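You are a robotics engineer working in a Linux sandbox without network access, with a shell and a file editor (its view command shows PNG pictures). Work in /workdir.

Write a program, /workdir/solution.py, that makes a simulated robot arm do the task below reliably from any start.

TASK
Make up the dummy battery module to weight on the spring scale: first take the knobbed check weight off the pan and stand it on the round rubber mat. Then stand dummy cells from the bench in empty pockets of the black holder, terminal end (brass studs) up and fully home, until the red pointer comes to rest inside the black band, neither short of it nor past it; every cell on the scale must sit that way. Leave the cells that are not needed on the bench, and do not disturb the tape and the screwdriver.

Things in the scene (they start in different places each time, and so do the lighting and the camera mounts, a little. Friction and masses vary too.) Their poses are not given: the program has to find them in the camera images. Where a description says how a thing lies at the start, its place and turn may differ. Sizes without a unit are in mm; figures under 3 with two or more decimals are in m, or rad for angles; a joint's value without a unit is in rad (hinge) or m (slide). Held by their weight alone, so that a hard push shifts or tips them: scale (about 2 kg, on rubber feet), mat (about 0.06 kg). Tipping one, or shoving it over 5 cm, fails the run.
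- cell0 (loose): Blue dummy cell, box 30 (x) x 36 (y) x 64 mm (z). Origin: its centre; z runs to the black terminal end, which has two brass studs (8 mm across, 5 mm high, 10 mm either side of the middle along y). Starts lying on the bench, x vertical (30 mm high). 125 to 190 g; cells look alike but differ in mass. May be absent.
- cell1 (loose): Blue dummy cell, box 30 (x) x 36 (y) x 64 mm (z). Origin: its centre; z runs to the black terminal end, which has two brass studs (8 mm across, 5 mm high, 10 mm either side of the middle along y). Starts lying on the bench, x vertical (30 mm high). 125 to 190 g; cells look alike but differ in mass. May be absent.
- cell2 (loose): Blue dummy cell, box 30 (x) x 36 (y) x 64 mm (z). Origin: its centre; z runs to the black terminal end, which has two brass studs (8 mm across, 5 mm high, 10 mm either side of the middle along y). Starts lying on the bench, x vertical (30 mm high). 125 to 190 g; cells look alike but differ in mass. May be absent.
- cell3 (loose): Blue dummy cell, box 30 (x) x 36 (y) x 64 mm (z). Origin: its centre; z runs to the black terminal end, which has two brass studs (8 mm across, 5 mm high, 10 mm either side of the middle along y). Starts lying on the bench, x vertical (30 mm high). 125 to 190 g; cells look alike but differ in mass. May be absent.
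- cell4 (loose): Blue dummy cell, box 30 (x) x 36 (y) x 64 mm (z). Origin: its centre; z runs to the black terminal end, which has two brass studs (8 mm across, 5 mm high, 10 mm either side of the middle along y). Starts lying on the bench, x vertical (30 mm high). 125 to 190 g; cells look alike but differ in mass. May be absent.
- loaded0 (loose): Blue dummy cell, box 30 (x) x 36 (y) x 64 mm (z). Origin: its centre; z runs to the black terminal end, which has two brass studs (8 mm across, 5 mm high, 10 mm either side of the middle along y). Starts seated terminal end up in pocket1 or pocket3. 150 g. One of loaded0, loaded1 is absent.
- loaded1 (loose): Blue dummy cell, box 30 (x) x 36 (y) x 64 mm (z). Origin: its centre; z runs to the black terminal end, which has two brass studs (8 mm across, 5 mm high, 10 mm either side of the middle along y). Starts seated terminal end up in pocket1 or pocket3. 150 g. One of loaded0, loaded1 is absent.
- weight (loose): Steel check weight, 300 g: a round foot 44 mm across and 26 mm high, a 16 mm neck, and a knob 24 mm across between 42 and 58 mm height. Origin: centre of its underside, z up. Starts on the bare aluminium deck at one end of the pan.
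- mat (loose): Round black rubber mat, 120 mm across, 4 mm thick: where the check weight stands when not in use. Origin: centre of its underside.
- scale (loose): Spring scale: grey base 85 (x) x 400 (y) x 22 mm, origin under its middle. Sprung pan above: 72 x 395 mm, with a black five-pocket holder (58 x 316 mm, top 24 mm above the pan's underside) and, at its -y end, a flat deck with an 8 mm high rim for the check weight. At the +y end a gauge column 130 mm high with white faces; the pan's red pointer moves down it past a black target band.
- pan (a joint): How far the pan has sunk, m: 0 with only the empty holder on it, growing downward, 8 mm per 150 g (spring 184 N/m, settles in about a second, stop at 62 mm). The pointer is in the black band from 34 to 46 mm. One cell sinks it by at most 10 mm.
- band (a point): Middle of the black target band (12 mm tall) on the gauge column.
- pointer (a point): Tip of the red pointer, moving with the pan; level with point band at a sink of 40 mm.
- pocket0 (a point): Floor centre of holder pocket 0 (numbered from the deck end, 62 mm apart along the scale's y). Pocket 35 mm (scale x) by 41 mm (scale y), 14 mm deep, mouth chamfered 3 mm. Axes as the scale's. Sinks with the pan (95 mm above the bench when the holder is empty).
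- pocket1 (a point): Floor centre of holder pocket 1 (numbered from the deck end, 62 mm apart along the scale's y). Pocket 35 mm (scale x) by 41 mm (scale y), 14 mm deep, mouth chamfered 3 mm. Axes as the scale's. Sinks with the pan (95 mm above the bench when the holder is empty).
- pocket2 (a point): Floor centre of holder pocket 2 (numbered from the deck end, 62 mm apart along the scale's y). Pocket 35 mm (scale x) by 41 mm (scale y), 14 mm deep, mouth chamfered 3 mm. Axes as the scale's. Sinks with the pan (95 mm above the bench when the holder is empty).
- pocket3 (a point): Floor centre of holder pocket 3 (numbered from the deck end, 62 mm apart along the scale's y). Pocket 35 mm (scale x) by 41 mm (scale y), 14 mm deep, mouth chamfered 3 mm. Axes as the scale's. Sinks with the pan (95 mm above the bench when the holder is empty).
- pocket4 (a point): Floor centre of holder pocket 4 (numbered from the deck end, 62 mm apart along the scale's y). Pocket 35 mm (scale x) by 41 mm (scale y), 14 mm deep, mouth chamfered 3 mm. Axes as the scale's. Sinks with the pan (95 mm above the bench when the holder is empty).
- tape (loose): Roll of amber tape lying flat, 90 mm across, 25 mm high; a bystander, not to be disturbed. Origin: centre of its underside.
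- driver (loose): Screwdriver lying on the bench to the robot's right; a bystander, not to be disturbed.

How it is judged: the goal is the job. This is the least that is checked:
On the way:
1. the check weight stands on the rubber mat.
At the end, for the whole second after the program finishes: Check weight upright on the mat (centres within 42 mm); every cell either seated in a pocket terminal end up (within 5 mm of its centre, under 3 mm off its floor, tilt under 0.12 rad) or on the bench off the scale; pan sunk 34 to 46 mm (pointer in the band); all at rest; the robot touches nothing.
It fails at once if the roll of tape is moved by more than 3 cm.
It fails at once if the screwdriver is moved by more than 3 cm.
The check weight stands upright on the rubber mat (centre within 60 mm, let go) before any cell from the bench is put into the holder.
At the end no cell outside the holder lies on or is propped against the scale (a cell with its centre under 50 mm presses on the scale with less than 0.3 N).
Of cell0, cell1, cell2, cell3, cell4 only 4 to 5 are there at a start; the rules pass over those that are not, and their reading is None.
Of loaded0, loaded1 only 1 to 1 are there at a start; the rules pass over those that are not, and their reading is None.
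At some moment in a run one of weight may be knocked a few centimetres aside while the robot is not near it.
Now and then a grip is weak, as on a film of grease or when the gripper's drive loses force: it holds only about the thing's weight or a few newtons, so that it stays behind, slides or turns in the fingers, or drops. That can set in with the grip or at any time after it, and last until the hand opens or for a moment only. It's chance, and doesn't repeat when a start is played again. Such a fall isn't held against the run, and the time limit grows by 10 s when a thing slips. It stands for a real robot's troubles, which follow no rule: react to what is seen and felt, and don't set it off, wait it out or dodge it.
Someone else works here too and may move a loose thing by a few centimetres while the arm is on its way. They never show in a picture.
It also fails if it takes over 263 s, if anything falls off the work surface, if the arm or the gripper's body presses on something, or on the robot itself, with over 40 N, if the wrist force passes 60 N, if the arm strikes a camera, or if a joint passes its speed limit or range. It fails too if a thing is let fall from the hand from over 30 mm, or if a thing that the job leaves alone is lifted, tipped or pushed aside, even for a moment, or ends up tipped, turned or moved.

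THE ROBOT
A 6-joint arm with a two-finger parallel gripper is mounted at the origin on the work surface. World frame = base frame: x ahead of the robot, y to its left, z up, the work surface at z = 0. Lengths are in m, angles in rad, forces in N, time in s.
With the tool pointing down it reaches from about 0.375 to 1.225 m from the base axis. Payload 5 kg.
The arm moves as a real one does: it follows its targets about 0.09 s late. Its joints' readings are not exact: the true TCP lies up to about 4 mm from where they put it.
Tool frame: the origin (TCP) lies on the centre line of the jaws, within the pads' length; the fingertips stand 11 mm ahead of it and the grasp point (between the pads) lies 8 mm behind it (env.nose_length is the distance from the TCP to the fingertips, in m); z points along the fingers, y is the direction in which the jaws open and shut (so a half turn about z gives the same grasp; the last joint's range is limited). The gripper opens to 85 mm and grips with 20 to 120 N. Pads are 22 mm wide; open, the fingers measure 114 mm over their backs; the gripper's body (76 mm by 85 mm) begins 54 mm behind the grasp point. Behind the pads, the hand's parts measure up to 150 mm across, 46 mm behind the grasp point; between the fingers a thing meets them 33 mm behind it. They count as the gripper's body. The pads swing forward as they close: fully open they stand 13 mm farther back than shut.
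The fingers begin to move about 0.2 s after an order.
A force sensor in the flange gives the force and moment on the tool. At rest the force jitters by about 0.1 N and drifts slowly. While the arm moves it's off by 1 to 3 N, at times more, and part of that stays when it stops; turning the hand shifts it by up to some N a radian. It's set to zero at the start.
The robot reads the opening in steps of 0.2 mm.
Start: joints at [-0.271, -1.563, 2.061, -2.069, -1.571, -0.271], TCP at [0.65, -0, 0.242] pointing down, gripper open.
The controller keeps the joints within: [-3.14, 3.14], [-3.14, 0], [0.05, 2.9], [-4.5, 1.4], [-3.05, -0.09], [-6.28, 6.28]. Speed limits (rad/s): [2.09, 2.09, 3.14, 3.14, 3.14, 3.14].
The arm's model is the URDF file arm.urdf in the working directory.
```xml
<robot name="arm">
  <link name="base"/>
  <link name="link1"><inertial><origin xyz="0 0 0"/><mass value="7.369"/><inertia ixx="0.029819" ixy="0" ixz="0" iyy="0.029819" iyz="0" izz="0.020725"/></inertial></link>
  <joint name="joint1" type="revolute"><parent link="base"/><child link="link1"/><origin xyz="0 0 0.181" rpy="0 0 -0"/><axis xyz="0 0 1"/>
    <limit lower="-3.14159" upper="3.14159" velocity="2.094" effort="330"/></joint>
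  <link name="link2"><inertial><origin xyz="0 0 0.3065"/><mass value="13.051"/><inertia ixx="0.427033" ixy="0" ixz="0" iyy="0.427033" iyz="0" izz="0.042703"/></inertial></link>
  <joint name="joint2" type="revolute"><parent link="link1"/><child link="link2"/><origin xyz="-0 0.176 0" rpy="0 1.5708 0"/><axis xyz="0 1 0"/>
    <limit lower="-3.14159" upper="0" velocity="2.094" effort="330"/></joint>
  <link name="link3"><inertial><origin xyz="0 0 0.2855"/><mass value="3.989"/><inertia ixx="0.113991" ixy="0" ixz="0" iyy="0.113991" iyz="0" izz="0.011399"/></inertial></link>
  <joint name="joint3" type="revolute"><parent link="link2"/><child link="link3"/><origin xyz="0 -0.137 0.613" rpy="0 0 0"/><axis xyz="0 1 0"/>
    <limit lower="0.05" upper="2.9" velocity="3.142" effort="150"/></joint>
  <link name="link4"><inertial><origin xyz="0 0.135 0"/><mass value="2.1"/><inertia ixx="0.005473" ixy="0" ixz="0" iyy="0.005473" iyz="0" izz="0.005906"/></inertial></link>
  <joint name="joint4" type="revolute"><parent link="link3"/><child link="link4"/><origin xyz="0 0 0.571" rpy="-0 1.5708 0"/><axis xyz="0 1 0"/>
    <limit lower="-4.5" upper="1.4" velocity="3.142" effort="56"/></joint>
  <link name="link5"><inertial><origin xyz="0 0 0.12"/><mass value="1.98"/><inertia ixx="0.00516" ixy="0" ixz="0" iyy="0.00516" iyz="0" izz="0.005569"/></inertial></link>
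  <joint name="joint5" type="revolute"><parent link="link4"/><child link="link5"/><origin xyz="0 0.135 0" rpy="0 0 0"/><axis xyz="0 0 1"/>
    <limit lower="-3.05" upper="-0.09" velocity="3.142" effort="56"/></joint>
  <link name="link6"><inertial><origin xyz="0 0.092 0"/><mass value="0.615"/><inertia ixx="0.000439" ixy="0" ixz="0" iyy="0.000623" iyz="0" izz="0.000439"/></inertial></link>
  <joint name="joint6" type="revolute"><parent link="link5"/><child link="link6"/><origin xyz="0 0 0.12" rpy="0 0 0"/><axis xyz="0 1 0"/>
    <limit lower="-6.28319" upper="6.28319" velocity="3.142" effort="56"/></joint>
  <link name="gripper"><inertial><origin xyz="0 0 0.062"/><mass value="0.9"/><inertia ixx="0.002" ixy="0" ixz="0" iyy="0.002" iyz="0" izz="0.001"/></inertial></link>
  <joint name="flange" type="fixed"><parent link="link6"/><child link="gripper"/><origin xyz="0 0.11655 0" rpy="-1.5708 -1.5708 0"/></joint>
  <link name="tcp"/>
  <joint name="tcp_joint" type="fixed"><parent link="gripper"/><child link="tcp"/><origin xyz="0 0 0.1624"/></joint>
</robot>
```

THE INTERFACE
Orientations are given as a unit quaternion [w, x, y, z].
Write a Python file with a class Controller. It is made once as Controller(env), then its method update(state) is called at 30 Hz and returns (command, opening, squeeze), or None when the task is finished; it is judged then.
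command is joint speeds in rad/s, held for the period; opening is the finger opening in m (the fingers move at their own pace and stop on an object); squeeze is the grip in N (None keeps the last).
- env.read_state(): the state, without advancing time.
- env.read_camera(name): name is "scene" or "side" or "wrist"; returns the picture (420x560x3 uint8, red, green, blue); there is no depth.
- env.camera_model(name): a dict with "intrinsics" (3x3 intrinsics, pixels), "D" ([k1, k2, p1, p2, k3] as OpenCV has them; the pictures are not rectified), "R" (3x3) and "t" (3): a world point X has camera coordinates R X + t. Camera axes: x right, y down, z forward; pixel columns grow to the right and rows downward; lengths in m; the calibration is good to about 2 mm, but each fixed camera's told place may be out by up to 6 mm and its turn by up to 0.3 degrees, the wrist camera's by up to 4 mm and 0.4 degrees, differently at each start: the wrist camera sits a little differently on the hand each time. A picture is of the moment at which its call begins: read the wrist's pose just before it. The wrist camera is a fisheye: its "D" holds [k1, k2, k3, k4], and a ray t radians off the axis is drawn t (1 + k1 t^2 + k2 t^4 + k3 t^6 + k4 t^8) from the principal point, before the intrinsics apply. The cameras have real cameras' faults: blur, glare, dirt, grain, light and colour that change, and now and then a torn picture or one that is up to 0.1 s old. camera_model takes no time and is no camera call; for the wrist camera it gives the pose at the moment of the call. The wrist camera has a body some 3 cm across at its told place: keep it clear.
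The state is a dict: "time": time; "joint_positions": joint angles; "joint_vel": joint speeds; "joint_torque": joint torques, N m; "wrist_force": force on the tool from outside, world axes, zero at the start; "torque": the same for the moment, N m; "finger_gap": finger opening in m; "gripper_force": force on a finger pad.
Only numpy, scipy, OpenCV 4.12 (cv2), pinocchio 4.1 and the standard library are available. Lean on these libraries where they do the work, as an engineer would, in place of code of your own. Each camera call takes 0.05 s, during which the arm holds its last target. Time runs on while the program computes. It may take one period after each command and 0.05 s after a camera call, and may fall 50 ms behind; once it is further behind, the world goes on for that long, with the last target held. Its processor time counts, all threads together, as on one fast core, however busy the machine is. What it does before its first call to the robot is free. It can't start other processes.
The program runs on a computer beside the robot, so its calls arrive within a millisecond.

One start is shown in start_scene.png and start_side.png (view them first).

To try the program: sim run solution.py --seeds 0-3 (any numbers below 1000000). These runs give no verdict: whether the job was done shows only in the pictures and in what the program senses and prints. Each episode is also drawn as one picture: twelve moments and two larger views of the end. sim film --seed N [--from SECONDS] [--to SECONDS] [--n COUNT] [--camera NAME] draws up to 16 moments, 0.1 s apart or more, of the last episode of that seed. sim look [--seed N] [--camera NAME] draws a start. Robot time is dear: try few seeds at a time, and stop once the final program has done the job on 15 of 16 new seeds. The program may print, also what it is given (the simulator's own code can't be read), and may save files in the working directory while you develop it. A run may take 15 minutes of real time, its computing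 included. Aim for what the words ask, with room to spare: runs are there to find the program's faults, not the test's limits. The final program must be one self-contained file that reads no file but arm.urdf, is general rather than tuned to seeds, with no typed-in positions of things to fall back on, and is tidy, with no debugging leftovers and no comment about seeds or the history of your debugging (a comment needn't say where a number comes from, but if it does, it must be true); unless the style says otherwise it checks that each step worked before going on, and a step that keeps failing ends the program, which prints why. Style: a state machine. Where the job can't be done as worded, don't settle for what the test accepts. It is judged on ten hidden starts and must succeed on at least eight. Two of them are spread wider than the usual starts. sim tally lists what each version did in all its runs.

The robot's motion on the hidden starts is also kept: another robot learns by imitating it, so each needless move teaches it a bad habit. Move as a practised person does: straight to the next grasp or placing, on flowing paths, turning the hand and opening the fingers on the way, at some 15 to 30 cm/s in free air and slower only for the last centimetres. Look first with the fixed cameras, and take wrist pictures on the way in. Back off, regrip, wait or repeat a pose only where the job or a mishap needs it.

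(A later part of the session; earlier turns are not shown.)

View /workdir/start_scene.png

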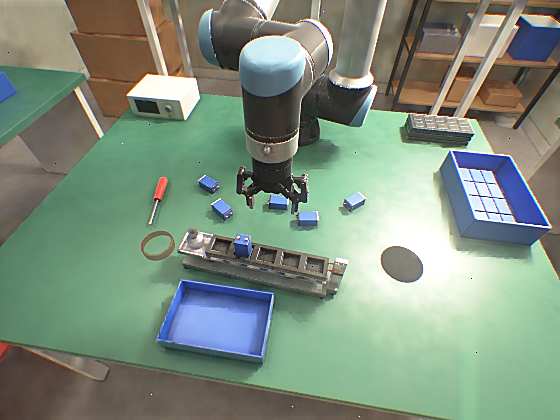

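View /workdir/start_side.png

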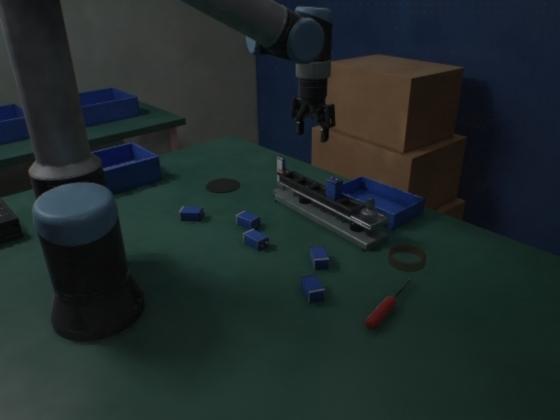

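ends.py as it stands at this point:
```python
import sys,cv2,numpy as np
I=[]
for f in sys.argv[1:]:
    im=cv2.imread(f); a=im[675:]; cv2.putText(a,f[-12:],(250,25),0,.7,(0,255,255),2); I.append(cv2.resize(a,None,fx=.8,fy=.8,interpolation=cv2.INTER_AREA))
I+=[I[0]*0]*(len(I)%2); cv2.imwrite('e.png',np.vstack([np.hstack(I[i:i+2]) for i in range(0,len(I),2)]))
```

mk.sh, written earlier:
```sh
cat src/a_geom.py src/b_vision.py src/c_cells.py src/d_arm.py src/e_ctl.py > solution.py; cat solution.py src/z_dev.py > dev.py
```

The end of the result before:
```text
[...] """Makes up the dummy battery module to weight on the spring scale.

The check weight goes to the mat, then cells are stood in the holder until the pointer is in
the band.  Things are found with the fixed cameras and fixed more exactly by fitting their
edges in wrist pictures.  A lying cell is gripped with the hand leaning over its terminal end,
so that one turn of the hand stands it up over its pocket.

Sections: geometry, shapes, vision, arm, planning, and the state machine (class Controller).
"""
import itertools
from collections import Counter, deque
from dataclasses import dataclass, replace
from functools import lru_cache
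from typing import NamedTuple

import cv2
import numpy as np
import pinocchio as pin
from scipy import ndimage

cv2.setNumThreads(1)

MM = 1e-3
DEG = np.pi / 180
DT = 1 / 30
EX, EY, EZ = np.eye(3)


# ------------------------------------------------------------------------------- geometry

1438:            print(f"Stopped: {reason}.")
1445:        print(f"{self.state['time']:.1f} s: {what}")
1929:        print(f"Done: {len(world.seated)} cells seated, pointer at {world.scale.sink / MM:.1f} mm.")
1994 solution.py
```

```bash
cd /workdir && sh mk.sh && wc -l solution.py && sim run solution.py --seeds 100-103
```

```text
1994 solution.py
seed 100: ran (42.34 s, 1.07 s of it while the program computed)
  peaks (forces smoothed over 0.04 s; joint_speed as a share of its limit): {'wrist_N': 10.06, 'joint_speed': 0.69}; upsets: ['weight knocked at 18.1 s']
  printed:
    Done: 5 cells seated, pointer at 41.6 mm.
seed 101: ran (53.8 s, 1.15 s of it while the program computed)
  peaks (forces smoothed over 0.04 s; joint_speed as a share of its limit): {'wrist_N': 17.71, 'joint_speed': 0.65}; upsets: ['weight knocked at 30.2 s']
  printed:
    37.4 s: a cell had to be put down on the bench
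    45.5 s: the weight had been knocked aside
    Done: 5 cells seated, pointer at 41.9 mm.
seed 102: ran (45.18 s, 1.39 s of it while the program computed)
  peaks (forces smoothed over 0.04 s; joint_speed as a share of its limit): {'wrist_N': 10.14, 'joint_speed': 0.66}; upsets: ['mat was moved 26 mm at 6.3 s']
  printed:
    11.4 s: a thing had moved
    Done: 5 cells seated, pointer at 41.8 mm.
seed 103: ran (50.64 s, 1.61 s of it while the program computed)
  peaks (forces smoothed over 0.04 s; joint_speed as a share of its limit): {'wrist_N': 8.76, 'joint_speed': 0.68}; upsets: ['mat was moved 18 mm at 6.0 s', 'weight knocked at 33.0 s']
  printed:
    42.3 s: the weight had been knocked aside
    Done: 5 cells seated, pointer at 40.3 mm.
seed 100 drawn, picture: /workdir/pics/film_47_100.png
seed 101 drawn, picture: /workdir/pics/film_47_101.png
seed 102 drawn, picture: /workdir/pics/film_47_102.png
seed 103 drawn, picture: /workdir/pics/film_47_103.png
4 run
```

```bash
cd /workdir && cat ends.py; python3 ends.py pics/film_47_*
```

View /workdir/e.png

```bash
cd /workdir && cat src/e_ctl.py | head -420
```

```bash
cd /workdir && cat src/e_ctl.py | tail -n +421
```

```text
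import sys,cv2,numpy as np
I=[]
for f in sys.argv[1:]:
    im=cv2.imread(f); a=im[675:]; cv2.putText(a,f[-12:],(250,25),0,.7,(0,255,255),2); I.append(cv2.resize(a,None,fx=.8,fy=.8,interpolation=cv2.INTER_AREA))
I+=[I[0]*0]*(len(I)%2); cv2.imwrite('e.png',np.vstack([np.hstack(I[i:i+2]) for i in range(0,len(I),2)]))
```

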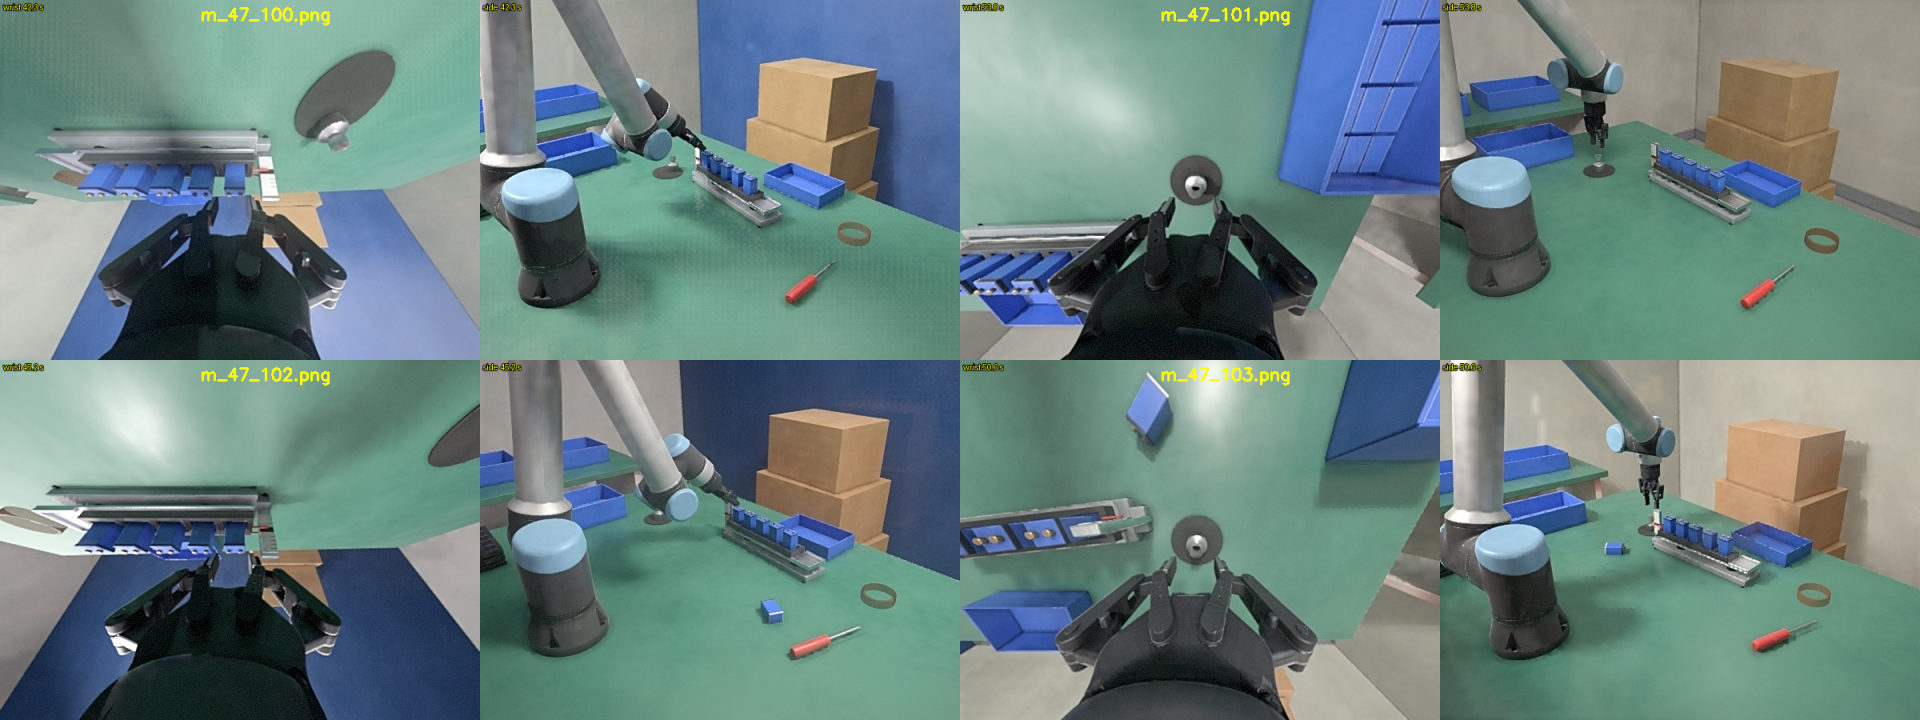

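```text

# -------------------------------------------------------------------------- state machine

FIRM, GENTLE = 50.0, 20.0   # squeezes: for carrying, and while the thing may touch the bench
HOVER = 26 * MM             # a cell waits this far over its seat, 12 mm clear of the holder
AIM_BIAS = 1.5 * MM         # a pocket lies this much farther off than the wrist camera makes it
CELL_SINK = 8.4 * MM        # what an average cell adds
WEIGHT_SINK = 0.3 * SINK_PER_KG
START_SINK = 0.45 * SINK_PER_KG
SHORT, PAST = BAND_SINK - BAND_HALF, BAND_SINK + BAND_HALF
ENOUGH = SHORT + 1.4 * MM   # short of this, one more cell still fits in the band
WELL_ON_MAT = 34 * MM       # within this of its centre the weight's whole foot is on the mat
BUMP_FORCE = 9.0
FEWEST_CELLS = 5            # the seated one included
MAX_SETBACKS = 5


class GiveUp(Exception):
    pass


class World:
    """What is known of the things on the bench, and the ways to bring it up to date."""

    def __init__(self, scale):
        self.scale = scale
        self.mat = self.weight = self.held = None
        self.cells, self.seated, self.clutter = [], [], []    # cells: those that lie loose
        self.cell_count = 0
        self.gauged = False       # the pointer has been read since the load last changed
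        self.disturbed = False    # after a mishap cells may lie anyhow and anywhere

    def free_pockets(self):
        return [pocket for pocket in range(5) if pocket not in self.seated]

    def add_sink(self, change):
        self.set_sink(self.scale.sink + change)
        self.gauged = False

    def set_sink(self, sink):
        self.scale = replace(self.scale, sink=sink)

    def scale_boxes(self):
        return self.scale.boxes() + [cell_box(self.scale.seat(p)) for p in self.seated]

    def solids(self, but=None):
        things = [t for t in [self.weight, *self.cells] if t and t is not but and t is not self.held]
        return self.scale_boxes() + [b for thing in things for b in thing.boxes()]

    def obstacles(self, but=None):
        studs = [b for p in self.seated for b in stud_boxes(self.scale.seat(p))]
        return self.solids(but) + studs + self.clutter

    def near_side(self):
        """The direction across the scale that points to the robot."""
        across = self.scale.pose[:3, 0]
        return -np.sign(across @ self.scale.pose[:3, 3]) * across

    def mat_box(self):
        return box(self.mat, (-55, 55), (-55, 55), (0, 4))

    def on_scale(self, thing):
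        """Whether a thing lies on the scale or may be propped against it."""
        R, height = thing.pose[:3, :3], thing.pose[2, 3]
        if thing.is_cell and np.abs(R[2]).max() > np.cos(4 * DEG) and height < half_height(R) + 6 * MM:
            return False
        points = np.concatenate([outline(b, 0.012) for b in thing.boxes()])
        return gap_to(self.scale_boxes(), points).min() < 5 * MM

    def weight_is_on_mat(self):
        return stands(self.weight.pose) and distance(self.weight.pose, self.mat) < WELL_ON_MAT

    def sight_scale(self, view, extra_sink=0.0, shift=2.5, give=2.5):
        """The scale as a wrist picture has it, the arm's errors included, and the fit's quality."""
        expected = replace(self.scale, sink=self.scale.sink + extra_sink)
        return fit_scale([view], expected, self.seated, freedom((shift, shift, shift), (0.2, 0.2, 0.5), give))

    def scale_has_moved(self, views):
        near, quality = fit_scale(views, self.scale, self.seated, freedom((2, 2, 1), (0, 0, 0.5), 1))
        far, better = fit_scale(views, self.scale, self.seated, freedom((14, 14, 1), (0, 0, 3), 1))
        return max(quality, better) < 0.4 or (better > quality + 0.04 and distance(near.pose, far.pose) > 6 * MM)

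    def refind_scale(self, views):
        """Finds the scale and the pan's height afresh; whether that worked."""
        if self.scale_has_moved(views):
            rough, _ = find_scale(views, self.scale.sink)
            scale, quality = fit_scale(views, rough, self.seated, freedom((3, 3, 0), (0, 0, 1), 2))
            if quality < 0.45:
                return False
            self.scale = scale
        fits = [fit_scale(views, replace(self.scale, sink=sink), self.seated, freedom((2, 2, 1), (0, 0, 0.5), 4))
                for sink in np.arange(8, 60, 8) * MM]
        scale, quality = max(fits, key=lambda fit: fit[1])
        if not self.gauged or abs(scale.sink - self.scale.sink) > 4 * MM:
            self.add_sink(scale.sink - self.scale.sink)
        return quality > 0.45

    def blue_pockets(self, views):
        return [p for p in range(5)
                if np.mean(cell_covers(views, self.scale.seat(p), self.scale.boxes()) or 0) > 0.15]

    def find_seated(self, views):
        """Lists the pockets in which a cell is home."""
        filled, self.seated = self.blue_pockets(views), []
        for pocket in filled:
            solids = self.scale.boxes() + [cell_box(self.scale.seat(p)) for p in filled if p != pocket]
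            fit = fit_cell(views, self.scale.seat(pocket), SEATING, solids)
            if fit.quality > 0.5 and self.scale.holds(pocket, fit.pose):
                self.seated.append(pocket)

    def find_cells(self, views):
        """Lists the cells that are not seated: first where they were, then wherever blue is left."""
        solids = self.scale_boxes() + (self.weight.boxes() if self.weight else [])
        known, self.cells = self.cells, []

        def claimed():
            return [cell_box(cell.pose) for cell in self.cells]

        def admit(fit, fallen):
            covers = cell_covers(views, fit.pose, solids + self.clutter + claimed())[-2:] or [0]
            apart = gap_to(claimed() + solids + self.clutter, fit.pose[None, :3, 3])[0] > 8 * MM
            if apart and fit.quality > 0.55 and covers[0] > -0.2 and covers[-1] > 0.4:
                self.cells.append(Thing(True, fit.pose, fallen))

        for cell in known:
            if cell.fallen:
                continue
            if not cell_covers(views, cell.pose, solids):
                self.cells.append(cell)
            else:
                pose = with_terminal(views, cell.pose, solids)
                fit = max((fit_cell(some, pose, SLIDING, solids) for some in (views, views[1:])),
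                          key=lambda f: f.quality)
                if fit.quality > 0.63:
                    admit(fit, False)
        if self.disturbed and len(self.cells) + len(self.seated) >= max(self.cell_count, FEWEST_CELLS):
            return
        heights = [0.018] + [HOLDER_TOP * MM - self.scale.sink + 0.016] * self.disturbed
        for height in heights:
            screens = solids + self.clutter + claimed()
            for spot in blue_spots(views, height, screens, 2 if known else 1)[:8] + height * EZ:
                off_scale = height > heights[0] and gap_to(self.scale.boxes(), spot[None])[0] > 0.03
                taken = claimed() + self.clutter + [cell_box(self.scale.seat(p)) for p in self.seated]
                if off_scale or gap_to([BENCH, *taken], spot[None])[0] < 10 * MM:
                    continue
                if self.disturbed:
                    admit(self.search_fallen(views, spot, solids, claimed()), True)
                else:
                    trials = resting_trials(spot * [1, 1, 0], [FLAT], 0.02, 0.005)
                    admit(search_cell(views, trials, SLIDING, solids, claimed(), 2), False)
        self.cell_count = max(self.cell_count, len(self.cells) + len(self.seated))

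    def search_fallen(self, views, centre, solids, claimed):
        """A cell in any attitude; one resting squarely on the bench or the holder is likelier."""
        on_holder = centre[2] > 0.045 and gap_to(self.scale.boxes(), centre[None])[0] < 0.04
        level = centre * [1, 1, 0] + on_holder * (HOLDER_TOP * MM - self.scale.sink) * EZ
        square = search_cell(views, resting_trials(level, CELL_RESTS, 0.025, 0.005), SLIDING, solids, claimed, 2)
        middle = square.pose[:3, 3]
        if gap_to(solids + claimed + self.clutter, middle[None])[0] > 0.04:
            return square
        askew = search_cell(views, askew_trials(middle, 0.016, 0.008), TUMBLING, solids, claimed, 6)
        lowest = outline(cell_box(askew.pose))[:, 2].min()
        return askew if askew.quality > square.quality + 0.06 and lowest > -4 * MM else square

    def search_weight(self, views, spots, reach, lying=False):
        """The weight on the deck or near one of some bench points, or None."""
        solids, deck = self.solids(self.weight), self.scale.deck()
        grounds = [spot * [1, 1, 0] + (np.linalg.norm(spot[:2] - self.mat[:2, 3]) < MAT_RADIUS) * MAT_TOP * EZ
                   for spot in spots]
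        fits = [locate_weight(views, frame(ground), reach, solids) for ground in grounds]
        if any(np.linalg.norm(spot[:2] - deck[:2, 3]) < 0.06 for spot in spots):
            fits.append(locate_weight(views, deck, 0.021, solids))
        for ground in grounds if lying else ():
            if any(fit.quality > 0.68 for fit in fits):
                break
            for yaw in np.arange(0, 360, 20) * DEG:
                pose = frame(ground, turn(EZ, yaw)) @ TIPPED
                fits.append(locate_weight(views, pose, min(reach, 0.018), solids))
        fits = [fit for fit in fits if fit.edges > 8 and gap_to(solids, apply(fit.pose, 13 * MM * EZ)[None])[0] > 0.01]
        fit = max(fits, key=lambda f: f.quality + 0.05 * stands(f.pose), default=None)
        if fit and fit.quality + 0.05 * stands(fit.pose) > 0.6:
            return Thing(False, fit.pose, not stands(fit.pose))
        return None

    def refind_mat(self, views):
        mat = fit_mat(views, self.mat, self.solids())
        if mat.quality < 0.55:
            mat = fit_mat(views, find_mat(views), self.solids())
        if mat.quality > 0.5:
            self.mat = mat.pose

    def find_weight_at_mat(self, views):
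        """Finds the mat and the weight standing on or by it; whether that worked.  Both are taken
        from the same picture, so that the camera's errors cancel."""
        sights = []
        for view in views:
            mat = fit_mat([view], self.mat, self.solids(self.weight))
            weight = locate_weight([view], shifted(mat.pose, MAT_TOP * EZ), 0.07, self.solids(self.weight))
            if min(mat.quality, weight.quality) > 0.6 and min(mat.edges, weight.edges) > 6:
                sights.append((mat, weight))
        if sights:
            mat, weight = max(sights, key=lambda sight: sight[1].quality)
            self.mat, self.weight = mat.pose, Thing(False, weight.pose)
        return bool(sights)

    def find_weight(self, views):
        """Finds the weight after a fall; whether that worked."""
        if self.find_weight_at_mat(views):
            return True
        self.refind_mat(views)
        last, mat = self.weight.pose[:3, 3] * [1, 1, 0], self.mat[:3, 3]
        solids = self.solids(self.weight) + self.clutter
        grey = [spot for spot in grey_spots(views, solids) if np.linalg.norm(spot - last) < 0.3
                and np.linalg.norm(spot - mat) > 0.045 and gap_to(solids, spot[None])[0] > 0.012]
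        tiles = grid(span(1, 1), span(1, 1), [0.0])
        found = (self.search_weight(views, last + 0.05 * tiles, 0.026)
                 or self.search_weight(views, grey[:3], 0.02, lying=True))
        if not found and np.linalg.norm(last - mat) < 0.2:
            found = self.search_weight(views, mat + 0.03 * tiles, 0.02, lying=True)
        self.weight = found or self.weight
        return bool(found)

    def follow(self, view, thing):
        """A thing's pose if it is still about where it was, or None."""
        solids = self.solids(thing)
        if not thing.is_cell:
            fit = locate_weight([view], thing.pose, 0.012, solids)
            return fit.pose if fit.quality > 0.55 else None
        fit = fit_cell([view], thing.pose, freedom((3.5, 3.5, 1.5), (0, 0, 5)), solids)
        cover = cell_cover(view, fit.pose, solids)
        if cover > -0.3 and fit.quality > (0.5 if cover > 0.7 else 0.62):
            return with_terminal([view], fit.pose, solids)
        return None

    def search(self, view, thing):
        """A thing's pose after a wider search in a wrist picture, or None."""
        centre = thing.pose[:3, 3]
        if not thing.is_cell:
            centre = apply(thing.pose, 20 * MM * EZ)
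            found = self.search_weight([view], [centre], 0.06, thing.fallen)
            return found and found.pose
        solids = self.scale_boxes()
        claimed = [cell_box(cell.pose) for cell in self.cells if cell is not thing]
        if thing.fallen:
            fit = self.search_fallen([view], centre, solids, claimed)
        else:
            trials = resting_trials(centre * [1, 1, 0], [FLAT], 0.06, 0.006)
            fit = search_cell([view], trials, SLIDING, solids, claimed)
        if fit.quality > 0.55 and cell_cover(view, fit.pose, solids + claimed) > -0.3:
            return fit.pose
        return None

    def resting_poses(self, held_pose):
        """Where and how the held thing could be put down, best first."""
        if not self.held.is_cell:
            poses = [frame(self.mat[:3, 3] + MAT_TOP * EZ, turn(EZ, a * DEG)) for a in range(0, 360, 15)]
            return sorted(poses, key=lambda T: angle_between(T, held_pose))
        spots = MAP[::4, ::4].reshape(-1, 3) + 0.015 * EZ
        radius = np.linalg.norm(spots, axis=1)
        room = np.minimum(gap_to(self.obstacles() + [self.mat_box()], spots),
                          gap_to(self.scale.boxes(), spots) - 0.03)
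        merit = np.minimum(room, 0.08) * 6 - np.linalg.norm(spots - held_pose[:3, 3], axis=1)
        usable = (room > 0.045) & (radius > 0.45) & (radius < np.linalg.norm(self.scale.pose[:3, 3]))
        spots = spots[usable][np.argsort(-merit[usable])][:12:4] * [1, 1, 0]
        rests = [(FLAT, 0), (FLAT @ turn(EZ, np.pi), 0), (UPRIGHT, 0.5),
                 (ON_SIDE, 5), (ON_SIDE @ turn(EZ, np.pi), 5)]
        options = []
        for (rest, cost), yaw, spot in itertools.product(rests, np.arange(0, 360, 30) * DEG, spots):
            pose = frame(spot + half_height(rest) * EZ, turn(EZ, yaw) @ rest)
            along = pose[:3, 1 if rest is UPRIGHT else 2] @ self.scale.pose[:3, 1]
            options.append((cost + 3 * (1 - abs(along)) + 0.3 * angle_between(pose, held_pose), pose))
        return [pose for _, pose in sorted(options, key=lambda option: option[0])]


class Controller:
    """Each state is a generator that yields once a period and returns the next state.

    first_look -> choose -> reach -> grip -> carry -> seat -> weigh -> choose
                    |                    `-> put_down -> choose
                    |-> read_gauge -> choose
                    `-> inspect -> end

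    A thing lost from the hand interrupts any state with recover, a bump with back_off; these and
    every failed check lead, by stand_back if a better view is needed, to survey and choose.
    """

    def __init__(self, env):
        self.env = env
        self.state = env.read_state()
        self.arm = Arm(self.state["joint_positions"])
        wrist = env.camera_model("wrist")
        eye = -np.array(wrist["R"]).T @ np.array(wrist["t"])
        self.planner = Planner(self.arm, apply(np.linalg.inv(self.arm.path.goal), eye))
        self.opening, self.squeeze = WIDEST, GENTLE
        self.pad_force = 0.0        # what the pads should be pressing with by now
        self.camera_offset = {}
        self.world = self.target = self.grasp = self.pocket = None
        self.in_hand = None         # the held thing's pose in the tool's frame
        self.in_hand_spread = 0.0   # how well that is known, mm
        self.slipped = False        # the pads' force has sagged since it was measured
        self.recent = deque(maxlen=10)
        self.watch_from = np.inf    # from this time on the hand should touch nothing
        self.enough = ENOUGH
        self.tries = 0              # failed ones, to seat the held cell
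        self.setbacks = Counter()
        self.activity = self.first_look()

    def update(self, state):
        self.state = state
        self.recent.append((np.array(state["wrist_force"]), self.arm.path.pose()))
        if self.world and self.world.held:
            self.pad_force = min(max(self.pad_force, state["gripper_force"]), self.squeeze)
            self.slipped |= state["gripper_force"] < 0.7 * self.pad_force
            if state["finger_gap"] < 0.5 * self.grasp.width:
                self.enter(self.recover)
        if state["time"] > self.watch_from and self.is_bumped():
            self.enter(self.back_off)
        try:
            while True:
                try:
                    next(self.activity)
                    return self.arm.command(), self.opening, self.squeeze
                except StopIteration as finished:
                    if finished.value is None:
                        return None
                    self.enter(finished.value)
        except GiveUp as reason:
            print(f"Stopped: {reason}.")
            return None

    def enter(self, state):
        self.activity = state()

    def setback(self, what):
        print(f"{self.state['time']:.1f} s: {what}")
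        self.setbacks[what] += 1
        if self.setbacks[what] > MAX_SETBACKS:
            raise GiveUp(f"{what}, {self.setbacks[what]} times")

    # ---- sensing

    def force(self):
        return self.recent[-1][0]

    def is_bumped(self):
        forces = np.array([force for force, _ in self.recent])
        return len(forces) > 7 and (np.linalg.norm(forces[-2:] - forces[-8:-4].mean(0), axis=1) > BUMP_FORCE).all()

    def look(self, name="wrist"):
        state = self.env.read_state()
        model = self.env.camera_model(name)
        picture = self.env.read_camera(name)
        joints = np.array(state["joint_positions"])
        tool = self.arm.tool(joints)
        view = View(name, model, picture, tool, hand_boxes(tool, state["finger_gap"]) + self.arm.links(joints))
        view.correct(self.camera_offset.get(name, 0))
        return view

    def look_around(self):
        return [self.look(name) for name in ("wrist", "scene", "side")]

    def with_load(self, view):
        """The view, knowing that the held thing hides part of it."""
        view.robot += self.world.held.boxes(view.tool @ self.in_hand)
        return view

    def measure_held(self, view):
        """Measures how the held thing sits between the fingers; whether that worked."""
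        fit = (self.fit_held_cell if self.world.held.is_cell else self.fit_held_weight)(view)
        if fit is None:
            return False
        self.in_hand = np.linalg.inv(view.tool) @ fit.pose
        self.slipped, self.pad_force = False, 0.0
        return True

    def has_shifted(self, before, length, angle):
        if distance(before, self.in_hand) < length and angle_between(before, self.in_hand) < angle:
            return False
        self.setback("a thing shifted in the fingers")
        return True

    def fit_held_weight(self, view):
        axes, pose = view.tool[:3, :3], view.tool @ self.in_hand
        fits = [fit_edges([view], weight_model(()), shifted(pose, -slide * MM * EZ),
                          freedom((2, 0.5, 2), (0, 3 * self.slipped, 0), axes=axes))
                for slide in (0, 6, 12, 18)]
        return max((fit for fit in fits if fit.quality > 0.55), key=lambda fit: fit.quality, default=None)

    def fit_held_cell(self, view):
        """The cell is taken to sit as before unless the picture says plainly otherwise: its
        distance from the camera is hard to see."""
        axes, pose = view.tool[:3, :3], view.tool @ self.in_hand
        sliding = freedom((3, 1, 3), (0.5, 4, 0.5), axes=axes)
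        firm = fit_cell([view], pose, freedom([self.in_hand_spread] * 3, (0.4, 0.4, 0.4), axes=axes))
        weak = self.slipped or self.state["gripper_force"] < 0.7 * self.squeeze
        to_beat = held_merit(view, firm) + (2 if weak else 3.5)
        fit = fit_cell([view], pose, sliding)
        if held_merit(view, fit) < to_beat:
            fit = firm
        if fit is not firm or fit.quality < 0.62 or cell_cover(view, fit.pose) < 0.3:
            found = search_held(view, pose, sliding)
            if held_merit(view, found) > max(held_merit(view, fit), to_beat) + 1:
                fit = found
        self.in_hand_spread = 0.4 if fit is firm else 1.0
        return fit if fit.quality > (0.52 if fit is firm else 0.6) else None

    # ---- moving

    def wait(self, seconds):
        end = self.state["time"] + seconds
        while self.state["time"] < end:
            yield

    def until_left(self, seconds):
        while self.arm.path.remaining > seconds:
            yield

    def settle(self):
        yield from self.until_left(0)
        yield from self.wait(ARM_LAG)
```

```text

    def travel(self, goal, entries=()):
        """Sets off for a goal on a clear route; whether there is one."""
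        held = self.world.held.boxes(self.in_hand) if self.world.held else ()
        points = self.planner.load(self.state["finger_gap"] if held else self.opening, held)
        entries = [0 * EZ, *entries, 0.04 * EZ, 0.1 * EZ]
        path = self.planner.route(goal, points, self.world.obstacles(), entries)
        if path:
            self.arm.path, self.watch_from = path, self.state["time"] + 0.6
        return bool(path)

    def stop_dead(self):
        self.arm.stop_at(self.arm.tool(np.array(self.state["joint_positions"])))

    def guarded(self, limit, left=0.0):
        """Follows the path, but stops dead if the force changes by a limit; whether it did."""
        before, self.watch_from = self.force(), np.inf
        while self.arm.path.remaining > left:
            yield
            if np.linalg.norm(self.force() - before) > limit:
                self.stop_dead()
                return True
        return False

    def release(self, opening):
        self.world.held, self.opening, self.squeeze = None, min(opening, WIDEST), GENTLE
        end = self.state["time"] + 1.0
        while self.state["finger_gap"] < self.opening - 2 * MM and self.state["time"] < end:
            yield

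    def withdraw(self):
        self.arm.path.add(backed_off(self.arm.path.goal, STANDOFF), 0.8)

    def rise(self, height):
        self.arm.path.add(shifted(self.arm.path.goal, height * EZ), 0.75)

    def seating_pose(self, scale):
        """The tool's pose with the held cell home in the chosen pocket, or None if the cell sits
        in the fingers in a way that does not allow it."""
        tool = np.linalg.inv(self.in_hand)
        if abs(tool[1, 1]) < 0.95 or tool[2, 3] < 3 * MM:
            return None
        tools = [scale.seat(self.pocket) @ frame(rotation=turn(EZ, a)) @ tool for a in (0, np.pi)]
        tools.sort(key=lambda T: angle_between(T, self.arm.path.goal) + 2 * unit(T[:2, 3]) @ T[:2, 0])
        points, offset = self.planner.load(self.grasp.width), (self.world.scale.pan - scale.pan)[:3, 3]
        return next((T for T in tools if lean(T) < MAX_LEAN + 3 * DEG and self.planner.room_at(
            [shifted(P, offset) for P in (shifted(T, HOVER * EZ), T, lifted_off(T))],
            points, self.world.obstacles()) > 2 * MM), None)

    # ---- states

    def first_look(self):
        """Finds everything, and corrects the cameras' told places on the fingers and the scale."""
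        self.camera_offset = {}
        views = wrist, *fixed = self.look_around()
        offset, quality = fit_mount(wrist, self.state["finger_gap"])
        self.camera_offset["wrist"] = offset * (quality > 0.6)
        wrist.correct(self.camera_offset["wrist"])
        world = self.world = World(find_scale(views, START_SINK)[0])
        world.seated = world.blue_pockets(views)
        world.scale, quality = fit_scale([wrist], world.scale, world.seated, freedom((3, 3, 1), (0, 0, 0.6)))
        for name, view in zip(("scene", "side"), fixed):
            seen, agreement = fit_scale([view], world.scale, world.seated, freedom((5, 5, 4)))
            self.camera_offset[name] = view.R @ (world.scale.pose - seen.pose)[:3, 3] * (agreement > 0.4)
            view.correct(self.camera_offset[name])
        mat = fit_mat(views, find_mat(views))
        world.mat = mat.pose
        weight = locate_weight(views, world.scale.deck(), 0.021, world.scale_boxes())
        if min(quality, mat.quality) < 0.5 or weight.quality < 0.4 or len(world.seated) != 1:
            self.setback("the scale, the weight or the mat was not found")
            yield from self.wait(0.2)
            return self.first_look
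        world.weight = Thing(False, weight.pose)
        world.find_cells(views)
        world.clutter = find_clutter(views, world.solids() + [world.mat_box()])
        return self.choose

    def choose(self):
        """Decides what to fetch next, and how."""
        world = self.world
        free, sink = world.free_pockets(), world.scale.sink
        strays = [cell for cell in world.cells if world.on_scale(cell)]
        if not world.weight_is_on_mat():
            wanted = [world.weight]
        elif strays:
            wanted = strays
        elif sink > ENOUGH - 3 * MM and not world.gauged:
            return self.read_gauge
        elif sink > PAST - 0.3 * MM:
            self.setback("the pointer is past the band")
            self.enough = SHORT + 0.3 * MM
            wanted = [Thing(True, world.scale.seat(world.seated.pop()))]
            world.cells += wanted
        elif sink < self.enough and free and world.cells:
            wanted = world.cells
        elif sink < SHORT:
            self.setback("the pointer is short of the band and no cell or pocket is left")
            world.disturbed = True
            return self.stand_back
        else:
            return self.inspect
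        hand = self.arm.path.goal
        seat = world.scale.seat(free[0]) if free else hand

        def detour(thing):
            return 4 * (distance(hand, thing.pose) + distance(thing.pose, seat)) + thing.fallen

        plans = []
        for thing in sorted(wanted, key=detour):
            if plans and detour(thing) + 0.5 > min(plans)[0]:
                break
            yield
            grasp = self.planner.grasp(thing, world.obstacles(thing), hand)
            if grasp:
                plans.append((detour(thing) + grasp.cost, len(plans), thing, grasp))
        if not plans:
            self.setback("there is no room for a grasp")
            world.disturbed = wanted[0].fallen = True
            return self.stand_back
        _, _, self.target, self.grasp = min(plans)
        return self.reach

    def reach(self):
        """Brings the open fingers around the target, aiming by a wrist picture on the way in."""
        world, thing, grasp = self.world, self.target, self.grasp
        aim = thing.pose @ grasp.tool
        if not self.travel(backed_off(aim, STANDOFF), [0.05 * world.near_side(), -0.08 * aim[:3, 2]]):
            self.setback("there is no clear way to a grasp")
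            return self.stand_back
        yield from self.until_left(max(self.arm.path.remaining - 0.6, 0.9))
        self.opening = grasp.opening
        pose = None
        if not thing.fallen:
            yield from self.until_left(0.3)
            self.arm.path.add(aim, 1.15, overlap=0.3)
            yield from self.until_left(0.88)
            pose = world.follow(self.look(), thing)
            if pose is None:
                yield from self.arm.brake()
        flowing = pose is not None
        if not flowing:
            yield from self.settle()
            pose = world.search(self.look(), thing)
        if pose is None:
            self.setback("a thing was not where it had been seen")
            world.disturbed = thing.fallen = True
            return self.stand_back
        thing.pose = pose
        if not thing.is_cell and world.weight_is_on_mat():
            yield from self.arm.brake()
            return self.choose
        tool = min((pose @ frame(rotation=turn(EZ, a)) @ grasp.tool for a in (0, np.pi)),
                   key=lambda T: angle_between(T, aim))
        if distance(tool, aim) > 9 * MM or angle_between(tool, aim) > 12 * DEG:
            yield from self.arm.brake()
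            self.setback("a thing had moved")
            return self.choose
        self.in_hand = np.linalg.inv(tool) @ pose
        self.arm.path.add(tool, 0.5 if flowing else 1.0, overlap=np.inf)
        if (yield from self.guarded(10, left=0.15)):
            self.setback("the fingers met something on the way in")
            world.disturbed = thing.fallen = True
            self.withdraw()
            return self.survey
        return self.grip

    def grip(self):
        """Closes the fingers, checks the width and starts the lift."""
        world, thing = self.world, self.target
        self.opening, self.squeeze = 0.0, GENTLE
        yield from self.until_left(0)
        end, gap = self.state["time"] + 1.5, np.inf
        while self.state["time"] < end and self.state["gripper_force"] < 0.7 * GENTLE:
            before, gap = gap, self.state["finger_gap"]
            if before - 0.5 * MM < gap < self.grasp.width + 2 * MM:
                break
            yield
        self.squeeze = FIRM
        yield from self.wait(0.06)
        if abs(self.state["finger_gap"] - self.grasp.width + MM) > 3.5 * MM:
            self.setback("the fingers did not close on the thing")
            world.disturbed = thing.fallen = True
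            yield from self.release(max(self.grasp.opening, self.state["finger_gap"] + 8 * MM))
            self.withdraw()
            return self.survey
        if thing.is_cell:
            world.cells.remove(thing)
        world.held, self.in_hand_spread, self.slipped = thing, 2.0, thing.fallen
        self.pad_force, self.tries = 0.0, 0
        on_pan = world.on_scale(thing) and thing.pose[2, 3] > 0.04
        if on_pan:
            world.add_sink(-CELL_SINK if thing.is_cell else -WEIGHT_SINK)
        self.rise(0.05 if on_pan else 0.04)
        return self.carry if thing.is_cell else self.put_down

    def carry(self):
        """Turns the cell upright on the way to a pocket.  The holder is filled from the deck end,
        which keeps the gauge in sight."""
        world = self.world
        free = world.free_pockets()
        if not free or self.tries > 2 or world.scale.sink >= self.enough or not world.weight_is_on_mat():
            return self.put_down
        self.pocket = free[0]
        goal = self.seating_pose(world.scale)
        if goal is None:
            return self.put_down
        hover, across = shifted(goal, HOVER * EZ), world.scale.pose[:3, 0]
        back = -np.sign(across @ goal[:3, 2]) * across
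        if not any(self.travel(shifted(hover, short * back + above * EZ), [0.04 * back])
                   for short, above in ((0.04, 0.008), (0.02, 0.02), (0, 0.03))):
            self.setback("there is no clear way to the pocket")
            return self.put_down
        yield from self.until_left(0.35)
        self.arm.path.add(hover, 0.8, overlap=0.35)
        yield from self.until_left(0.62)
        before = self.in_hand
        self.measure_held(self.look())
        if self.has_shifted(before, 7 * MM, 10 * DEG):
            yield from self.arm.brake()
            return self.carry
        if world.scale_has_moved([self.with_load(self.look("scene"))]):
            yield from self.arm.brake()
            self.setback("the scale had moved")
            world.refind_scale([self.with_load(view) for view in self.look_around()])
            return self.carry
        return self.seat

    def seat(self):
        """Lines the cell up with its pocket, both seen in one picture, and presses it home."""
        world = self.world
        yield from self.settle()
        goals = []
        for _ in range(6):
            view = self.look()
            measured = self.measure_held(view)
            seen, quality = world.sight_scale(self.with_load(view), give=1.5)
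            if measured and quality > 0.4:
                goals.append(self.seating_pose(seen))
                if goals[-1] is None:
                    self.rise(0.02)
                    yield from self.until_left(0.2)
                    return self.put_down
                if len(goals) > 1 and np.linalg.norm((goals[-1] - goals[-2])[:3, 3] * [1, 1, 0.4]) < 1.2 * MM:
                    break
            yield
        else:
            self.setback("the cell and its pocket were not seen clearly")
            self.tries += 1
            self.rise(0.03)
            yield from self.settle()
            world.refind_scale([self.with_load(view) for view in self.look_around()])
            return self.carry
        world.set_sink(seen.sink)
        beyond = (AIM_BIAS + (0, 1.5, -1.5)[self.tries % 3] * MM) * unit((goals[-1][:3, 3] - view.eye) * [1, 1, 0])
        goal = shifted(goals[-1], (goals[-2] - goals[-1])[:3, 3] / 2 + beyond)
        hover = shifted(goal, HOVER * EZ)
        if distance(hover, view.tool) > 9 * MM or angle_between(hover, view.tool) > 8 * DEG:
            self.setback("the cell was not over its pocket")
            self.rise(max(hover[2, 3] - view.tool[2, 3], 0) + 5 * MM)
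            return self.seat if self.travel(hover) else self.put_down
        self.arm.path.add(hover, 0.4)
        self.arm.path.add(shifted(goal, -CELL_SINK * EZ), 1.0, overlap=0.32)
        while self.arm.path.pose()[2, 3] > hover[2, 3] - 8 * MM:
            yield
            if self.slipped:
                self.setback("the grip weakened over the pocket")
                yield from self.arm.brake()
                self.arm.path.add(shifted(hover, 5 * MM * EZ), 0.5)
                return self.seat
        jammed = yield from self.guarded(9)
        if not jammed:
            # A cell caught on the rim has pushed the pan down by the pocket's depth too.
            view = self.with_load(self.look())
            sights = [world.sight_scale(view, CELL_SINK + extra) for extra in (0, 7 * MM, 14 * MM)]
            jammed = max(sights, key=lambda sight: sight[1])[0].sink > seen.sink + CELL_SINK + 5 * MM
        if jammed:
            self.setback("the cell did not go into its pocket")
            self.tries += 1
            self.arm.path.add(shifted(hover, 5 * MM * EZ), 0.8)
            return self.seat if self.tries < 3 else self.put_down
        yield from self.release(self.grasp.width + 8 * MM)
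        return self.weigh

    def weigh(self):
        """Backs away, checking that the cell stayed home and that the pan took its weight."""
        world = self.world
        self.arm.path.add(lifted_off(self.arm.path.goal), 0.8)
        yield from self.until_left(0.58)
        others = list(world.seated)
        world.seated.append(self.pocket)
        world.add_sink(CELL_SINK)
        view = self.look()
        seen, quality = world.sight_scale(view, shift=3.5)
        fit = fit_cell([view], seen.seat(self.pocket), SEATING,
                       seen.boxes() + [cell_box(seen.seat(p)) for p in others])
        if (quality < 0.4 or fit.quality < 0.55 or not seen.holds(self.pocket, fit.pose)
                or abs(seen.sink - world.scale.sink) > 5 * MM):
            self.setback("a cell was not seen to stay home")
            world.disturbed = True
            return self.survey
        world.set_sink(seen.sink)
        return self.choose

    def read_gauge(self):
        """Reads the pointer against the band until it has come to rest; the pan's height above
        the base serves as a check, and in its stead where the column is hidden."""
        world = self.world
        x, y, z = apply(np.linalg.inv(world.scale.pose) @ self.arm.path.goal, self.planner.camera.pose[:3, 3])
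        if not (0.09 < abs(x) < 0.25 and -0.09 < y < 0.25 and z < 0.3):
            self.travel(backed_off(tool_over(world.scale.seat(3)[:3, 3], world.near_side(), 50 * DEG), 0.09))
        yield from self.settle()
        readings = []
        for _ in range(20):
            view = self.look()
            seen, quality = world.sight_scale(view)
            if quality > 0.4:
                sink = read_pointer(view, seen, [cell_box(seen.seat(p)) for p in world.seated])
                agrees = sink is not None and abs(sink - seen.sink) < 3 * MM
                readings.append((sink + seen.sink) / 2 if agrees else seen.sink)
            if len(readings) > 2 and np.ptp(readings[-3:]) < (0.6 + 0.1 * len(readings)) * MM:
                world.set_sink(np.median(readings[-5:]))
                world.gauged = True
                return self.choose
            yield
        self.setback("the gauge could not be read")
        return self.stand_back

    def put_down(self):
        """Stands the weight on the mat, or lays a cell on the bench to be gripped afresh."""
        world, thing = self.world, self.world.held
        points, near = self.planner.load(self.grasp.opening), 4 * MM
        for pose in world.resting_poses(self.arm.path.goal @ self.in_hand):
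            goal = pose @ np.linalg.inv(self.in_hand)
            if (lean(goal) < MAX_LEAN
                    and self.planner.room_at([goal, backed_off(goal, STANDOFF)], points, world.obstacles()) > 3 * MM
                    and self.travel(shifted(goal, 0.04 * EZ), [0.07 * world.near_side()])):
                break
        else:
            raise GiveUp("there is no room to put down what the hand holds")
        yield from self.until_left(0.3)
        self.arm.path.add(shifted(goal, near * EZ), 0.85, overlap=0.3)
        yield from self.until_left(0.62)
        view, before = self.look(), self.in_hand
        self.measure_held(view)
        if self.has_shifted(before, 22 * MM, 8 * DEG):
            yield from self.arm.brake()
            return self.put_down
        if not thing.is_cell:
            mat = fit_mat([self.with_load(view)], world.mat)
            if mat.quality < 0.6:
                yield from self.arm.brake()
                self.setback("the mat was not where it had been seen")
                world.refind_mat([self.with_load(view) for view in self.look_around()])
                return self.put_down
            pose, world.mat = shifted(pose, (mat.pose - world.mat)[:3, 3]), mat.pose
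        aim, goal = goal, pose @ np.linalg.inv(self.in_hand)
        doubt = 7 * near if self.slipped else near
        self.arm.path.add(shifted(goal, doubt * EZ), 0.5 + 8 * np.linalg.norm((goal - aim)[:2, 3]), overlap=np.inf)
        self.squeeze = GENTLE
        if not (yield from self.guarded(5, left=0.25)):
            self.arm.path.add(shifted(goal, -MM * EZ), (1.6 if thing.is_cell else 1.0) * doubt / near, overlap=0.25)
            yield from self.guarded(3.5)
        self.arm.path.add(shifted(self.arm.path.goal, 0.3 * MM * EZ), 0.1)
        place = (self.arm.path.goal @ self.in_hand)[:3, 3] * [1, 1, 0] + pose[2, 3] * EZ
        thing.pose, thing.fallen = frame(place, pose[:3, :3]), False
        world.held, self.opening = None, self.grasp.opening
        yield from self.until_left(0)
        if thing.is_cell:
            self.setback("a cell had to be put down on the bench")
            world.cells.append(thing)
        elif len(world.seated) == 1:
            world.find_cells(self.look_around())    # the arm now hides none of them
        yield from self.release(self.opening)
        self.withdraw()
        yield from self.until_left(0.62)
        if world.follow(self.look(), thing) is None:
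            self.setback("a thing did not stay as it was put down")
            world.disturbed = thing.fallen = True
            return self.survey
        return self.choose

    def inspect(self):
        """The last check, with the hand clear: the weight may have been knocked meanwhile."""
        world = self.world
        yield from self.settle()
        views = self.look_around()
        seen, _ = fit_scale(views, world.scale, world.seated, freedom((2, 2, 1), (0, 0, 0.5), 5))
        if abs(seen.sink - world.scale.sink) > 4 * MM or not set(world.seated) <= set(world.blue_pockets(views)):
            self.setback("the holder is not as it was left")
            world.disturbed = True
            return self.stand_back
        if not world.find_weight_at_mat(views):
            self.setback("the weight was not seen on the mat")
            world.weight.fallen = True
            return self.stand_back
        if not world.weight_is_on_mat():
            self.setback("the weight had been knocked aside")
            return self.choose
        print(f"Done: {len(world.seated)} cells seated, pointer at {world.scale.sink / MM:.1f} mm.")
        return None

    def recover(self):
        """The fingers have closed on nothing: stops, and lifts the hand off the thing."""
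        thing, self.world.held, self.watch_from = self.world.held, None, np.inf
        lost_at = self.recent[len(self.recent) // 3][1] @ self.in_hand
        self.world.disturbed = True
        if thing.is_cell:
            self.world.cells.append(thing)    # it may have stayed where it lay
        else:
            thing.pose, thing.fallen = lost_at, True
        self.setback("a thing slipped from the fingers")
        yield from self.arm.brake()
        self.rise(0.04)
        yield from self.until_left(0.3)
        self.opening = self.grasp.opening
        return self.survey

    def back_off(self):
        """Something was touched in what should be free air: retraces the last of the path."""
        self.watch_from, self.world.disturbed = np.inf, True
        self.stop_dead()
        self.arm.path.add(self.recent[0][1], 0.6)
        self.setback("the hand bumped into something")
        self.rise(0.04)
        yield from self.settle()
        if not self.world.held:
            return self.survey
        self.world.refind_scale([self.with_load(view) for view in self.look_around()])
        if not self.world.held.is_cell:
            return self.put_down
        self.slipped = True
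        self.measure_held(self.look())
        return self.carry

    def stand_back(self):
        """Lifts the hand to look down on the scale, from another side each time."""
        here, scale = self.arm.path.goal, self.world.scale.pose
        self.arm.path.add(frame(np.r_[here[:2, 3], max(here[2, 3], 0.2)], here[:3, :3]))
        side = 0.12 * (-1) ** self.setbacks.total()
        place = scale[:3, 3] - 0.03 * unit(scale[:3, 3]) + side * scale[:3, 1] + 0.26 * EZ
        self.travel(tool_over(place, unit(here[:3, 0] * [1, 1, 0]), 0))
        yield from self.until_left(0)
        return self.survey

    def survey(self):
        """Finds everything again after a mishap, once it has come to rest."""
        world = self.world
        yield from self.until_left(0)
        yield from self.wait(0.3)
        views = self.look_around()
        if not world.refind_scale(views):
            self.setback("the scale was not found")
            return self.stand_back
        world.find_seated(views)
        world.find_cells(views)
        if world.weight.fallen and not world.find_weight(views):
            self.setback("the weight was not found")
            return self.stand_back
        count = len(world.cells) + len(world.seated)
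        if count < world.cell_count and self.setbacks["a cell is missing"] < 2:
            self.setback("a cell is missing")
            return self.stand_back
        world.cell_count = count
        return self.choose
```

View /workdir/pics/film_47_100.png

```bash
cd /workdir && sim run solution.py --seeds 104-107
```

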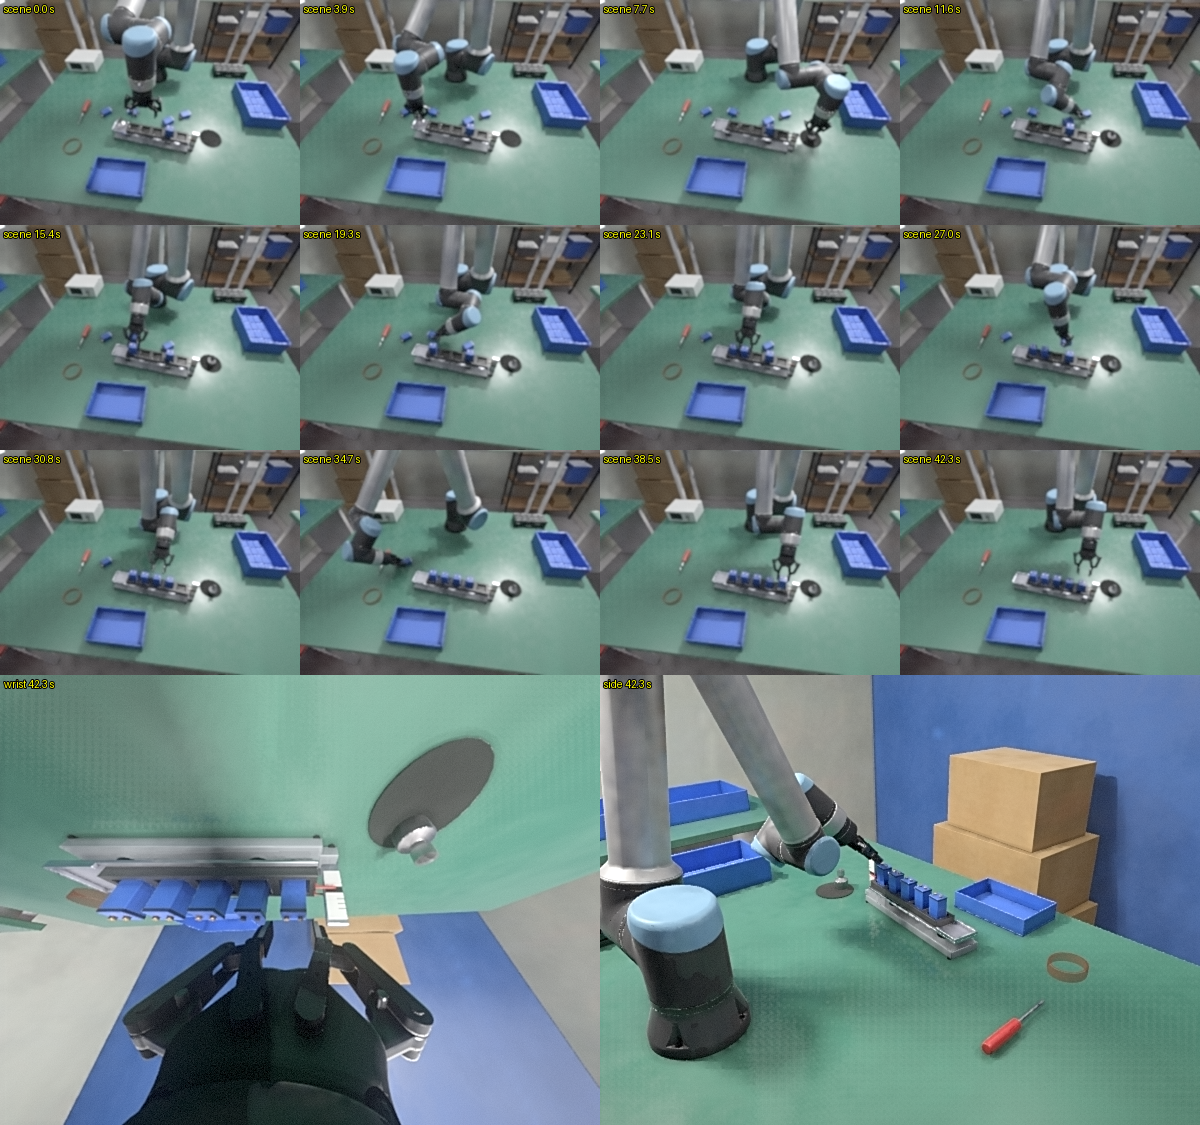

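```text
seed 104: ran (50.23 s, 1.23 s of it while the program computed)
  peaks (forces smoothed over 0.04 s; joint_speed as a share of its limit): {'wrist_N': 13.74, 'joint_speed': 0.68}; upsets: ['weight knocked at 28.3 s']
  printed:
    41.9 s: the weight had been knocked aside
    Done: 5 cells seated, pointer at 43.9 mm.
seed 105: ran (59.73 s, 3.23 s of it while the program computed)
  peaks (forces smoothed over 0.04 s; joint_speed as a share of its limit): {'wrist_N': 11.32, 'joint_speed': 0.69}; upsets: ['mat was moved 29 mm at 5.9 s', 'weight knocked at 44.3 s']
  printed:
    29.4 s: a cell had to be put down on the bench
    37.5 s: the pointer is short of the band and no cell or pocket is left
    51.4 s: the weight had been knocked aside
    Done: 5 cells seated, pointer at 41.0 mm.
seed 106: ran (48.34 s, 1.34 s of it while the program computed)
  peaks (forces smoothed over 0.04 s; joint_speed as a share of its limit): {'wrist_N': 10.77, 'joint_speed': 0.69}
  printed:
    13.0 s: a thing slipped from the fingers
    34.8 s: the cell did not go into its pocket
    Done: 5 cells seated, pointer at 42.4 mm.
seed 107: ran (47.14 s, 1.44 s of it while the program computed)
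  peaks (forces smoothed over 0.04 s; joint_speed as a share of its limit): {'wrist_N': 15.01, 'joint_speed': 0.68}; upsets: ['weight knocked at 17.6 s']
  printed:
    13.1 s: a thing slipped from the fingers
    Done: 5 cells seated, pointer at 38.4 mm.
seed 104 drawn, picture: /workdir/pics/film_51_104.png
seed 105 drawn, picture: /workdir/pics/film_51_105.png
seed 106 drawn, picture: /workdir/pics/film_51_106.png
seed 107 drawn, picture: /workdir/pics/film_51_107.png
4 run
```

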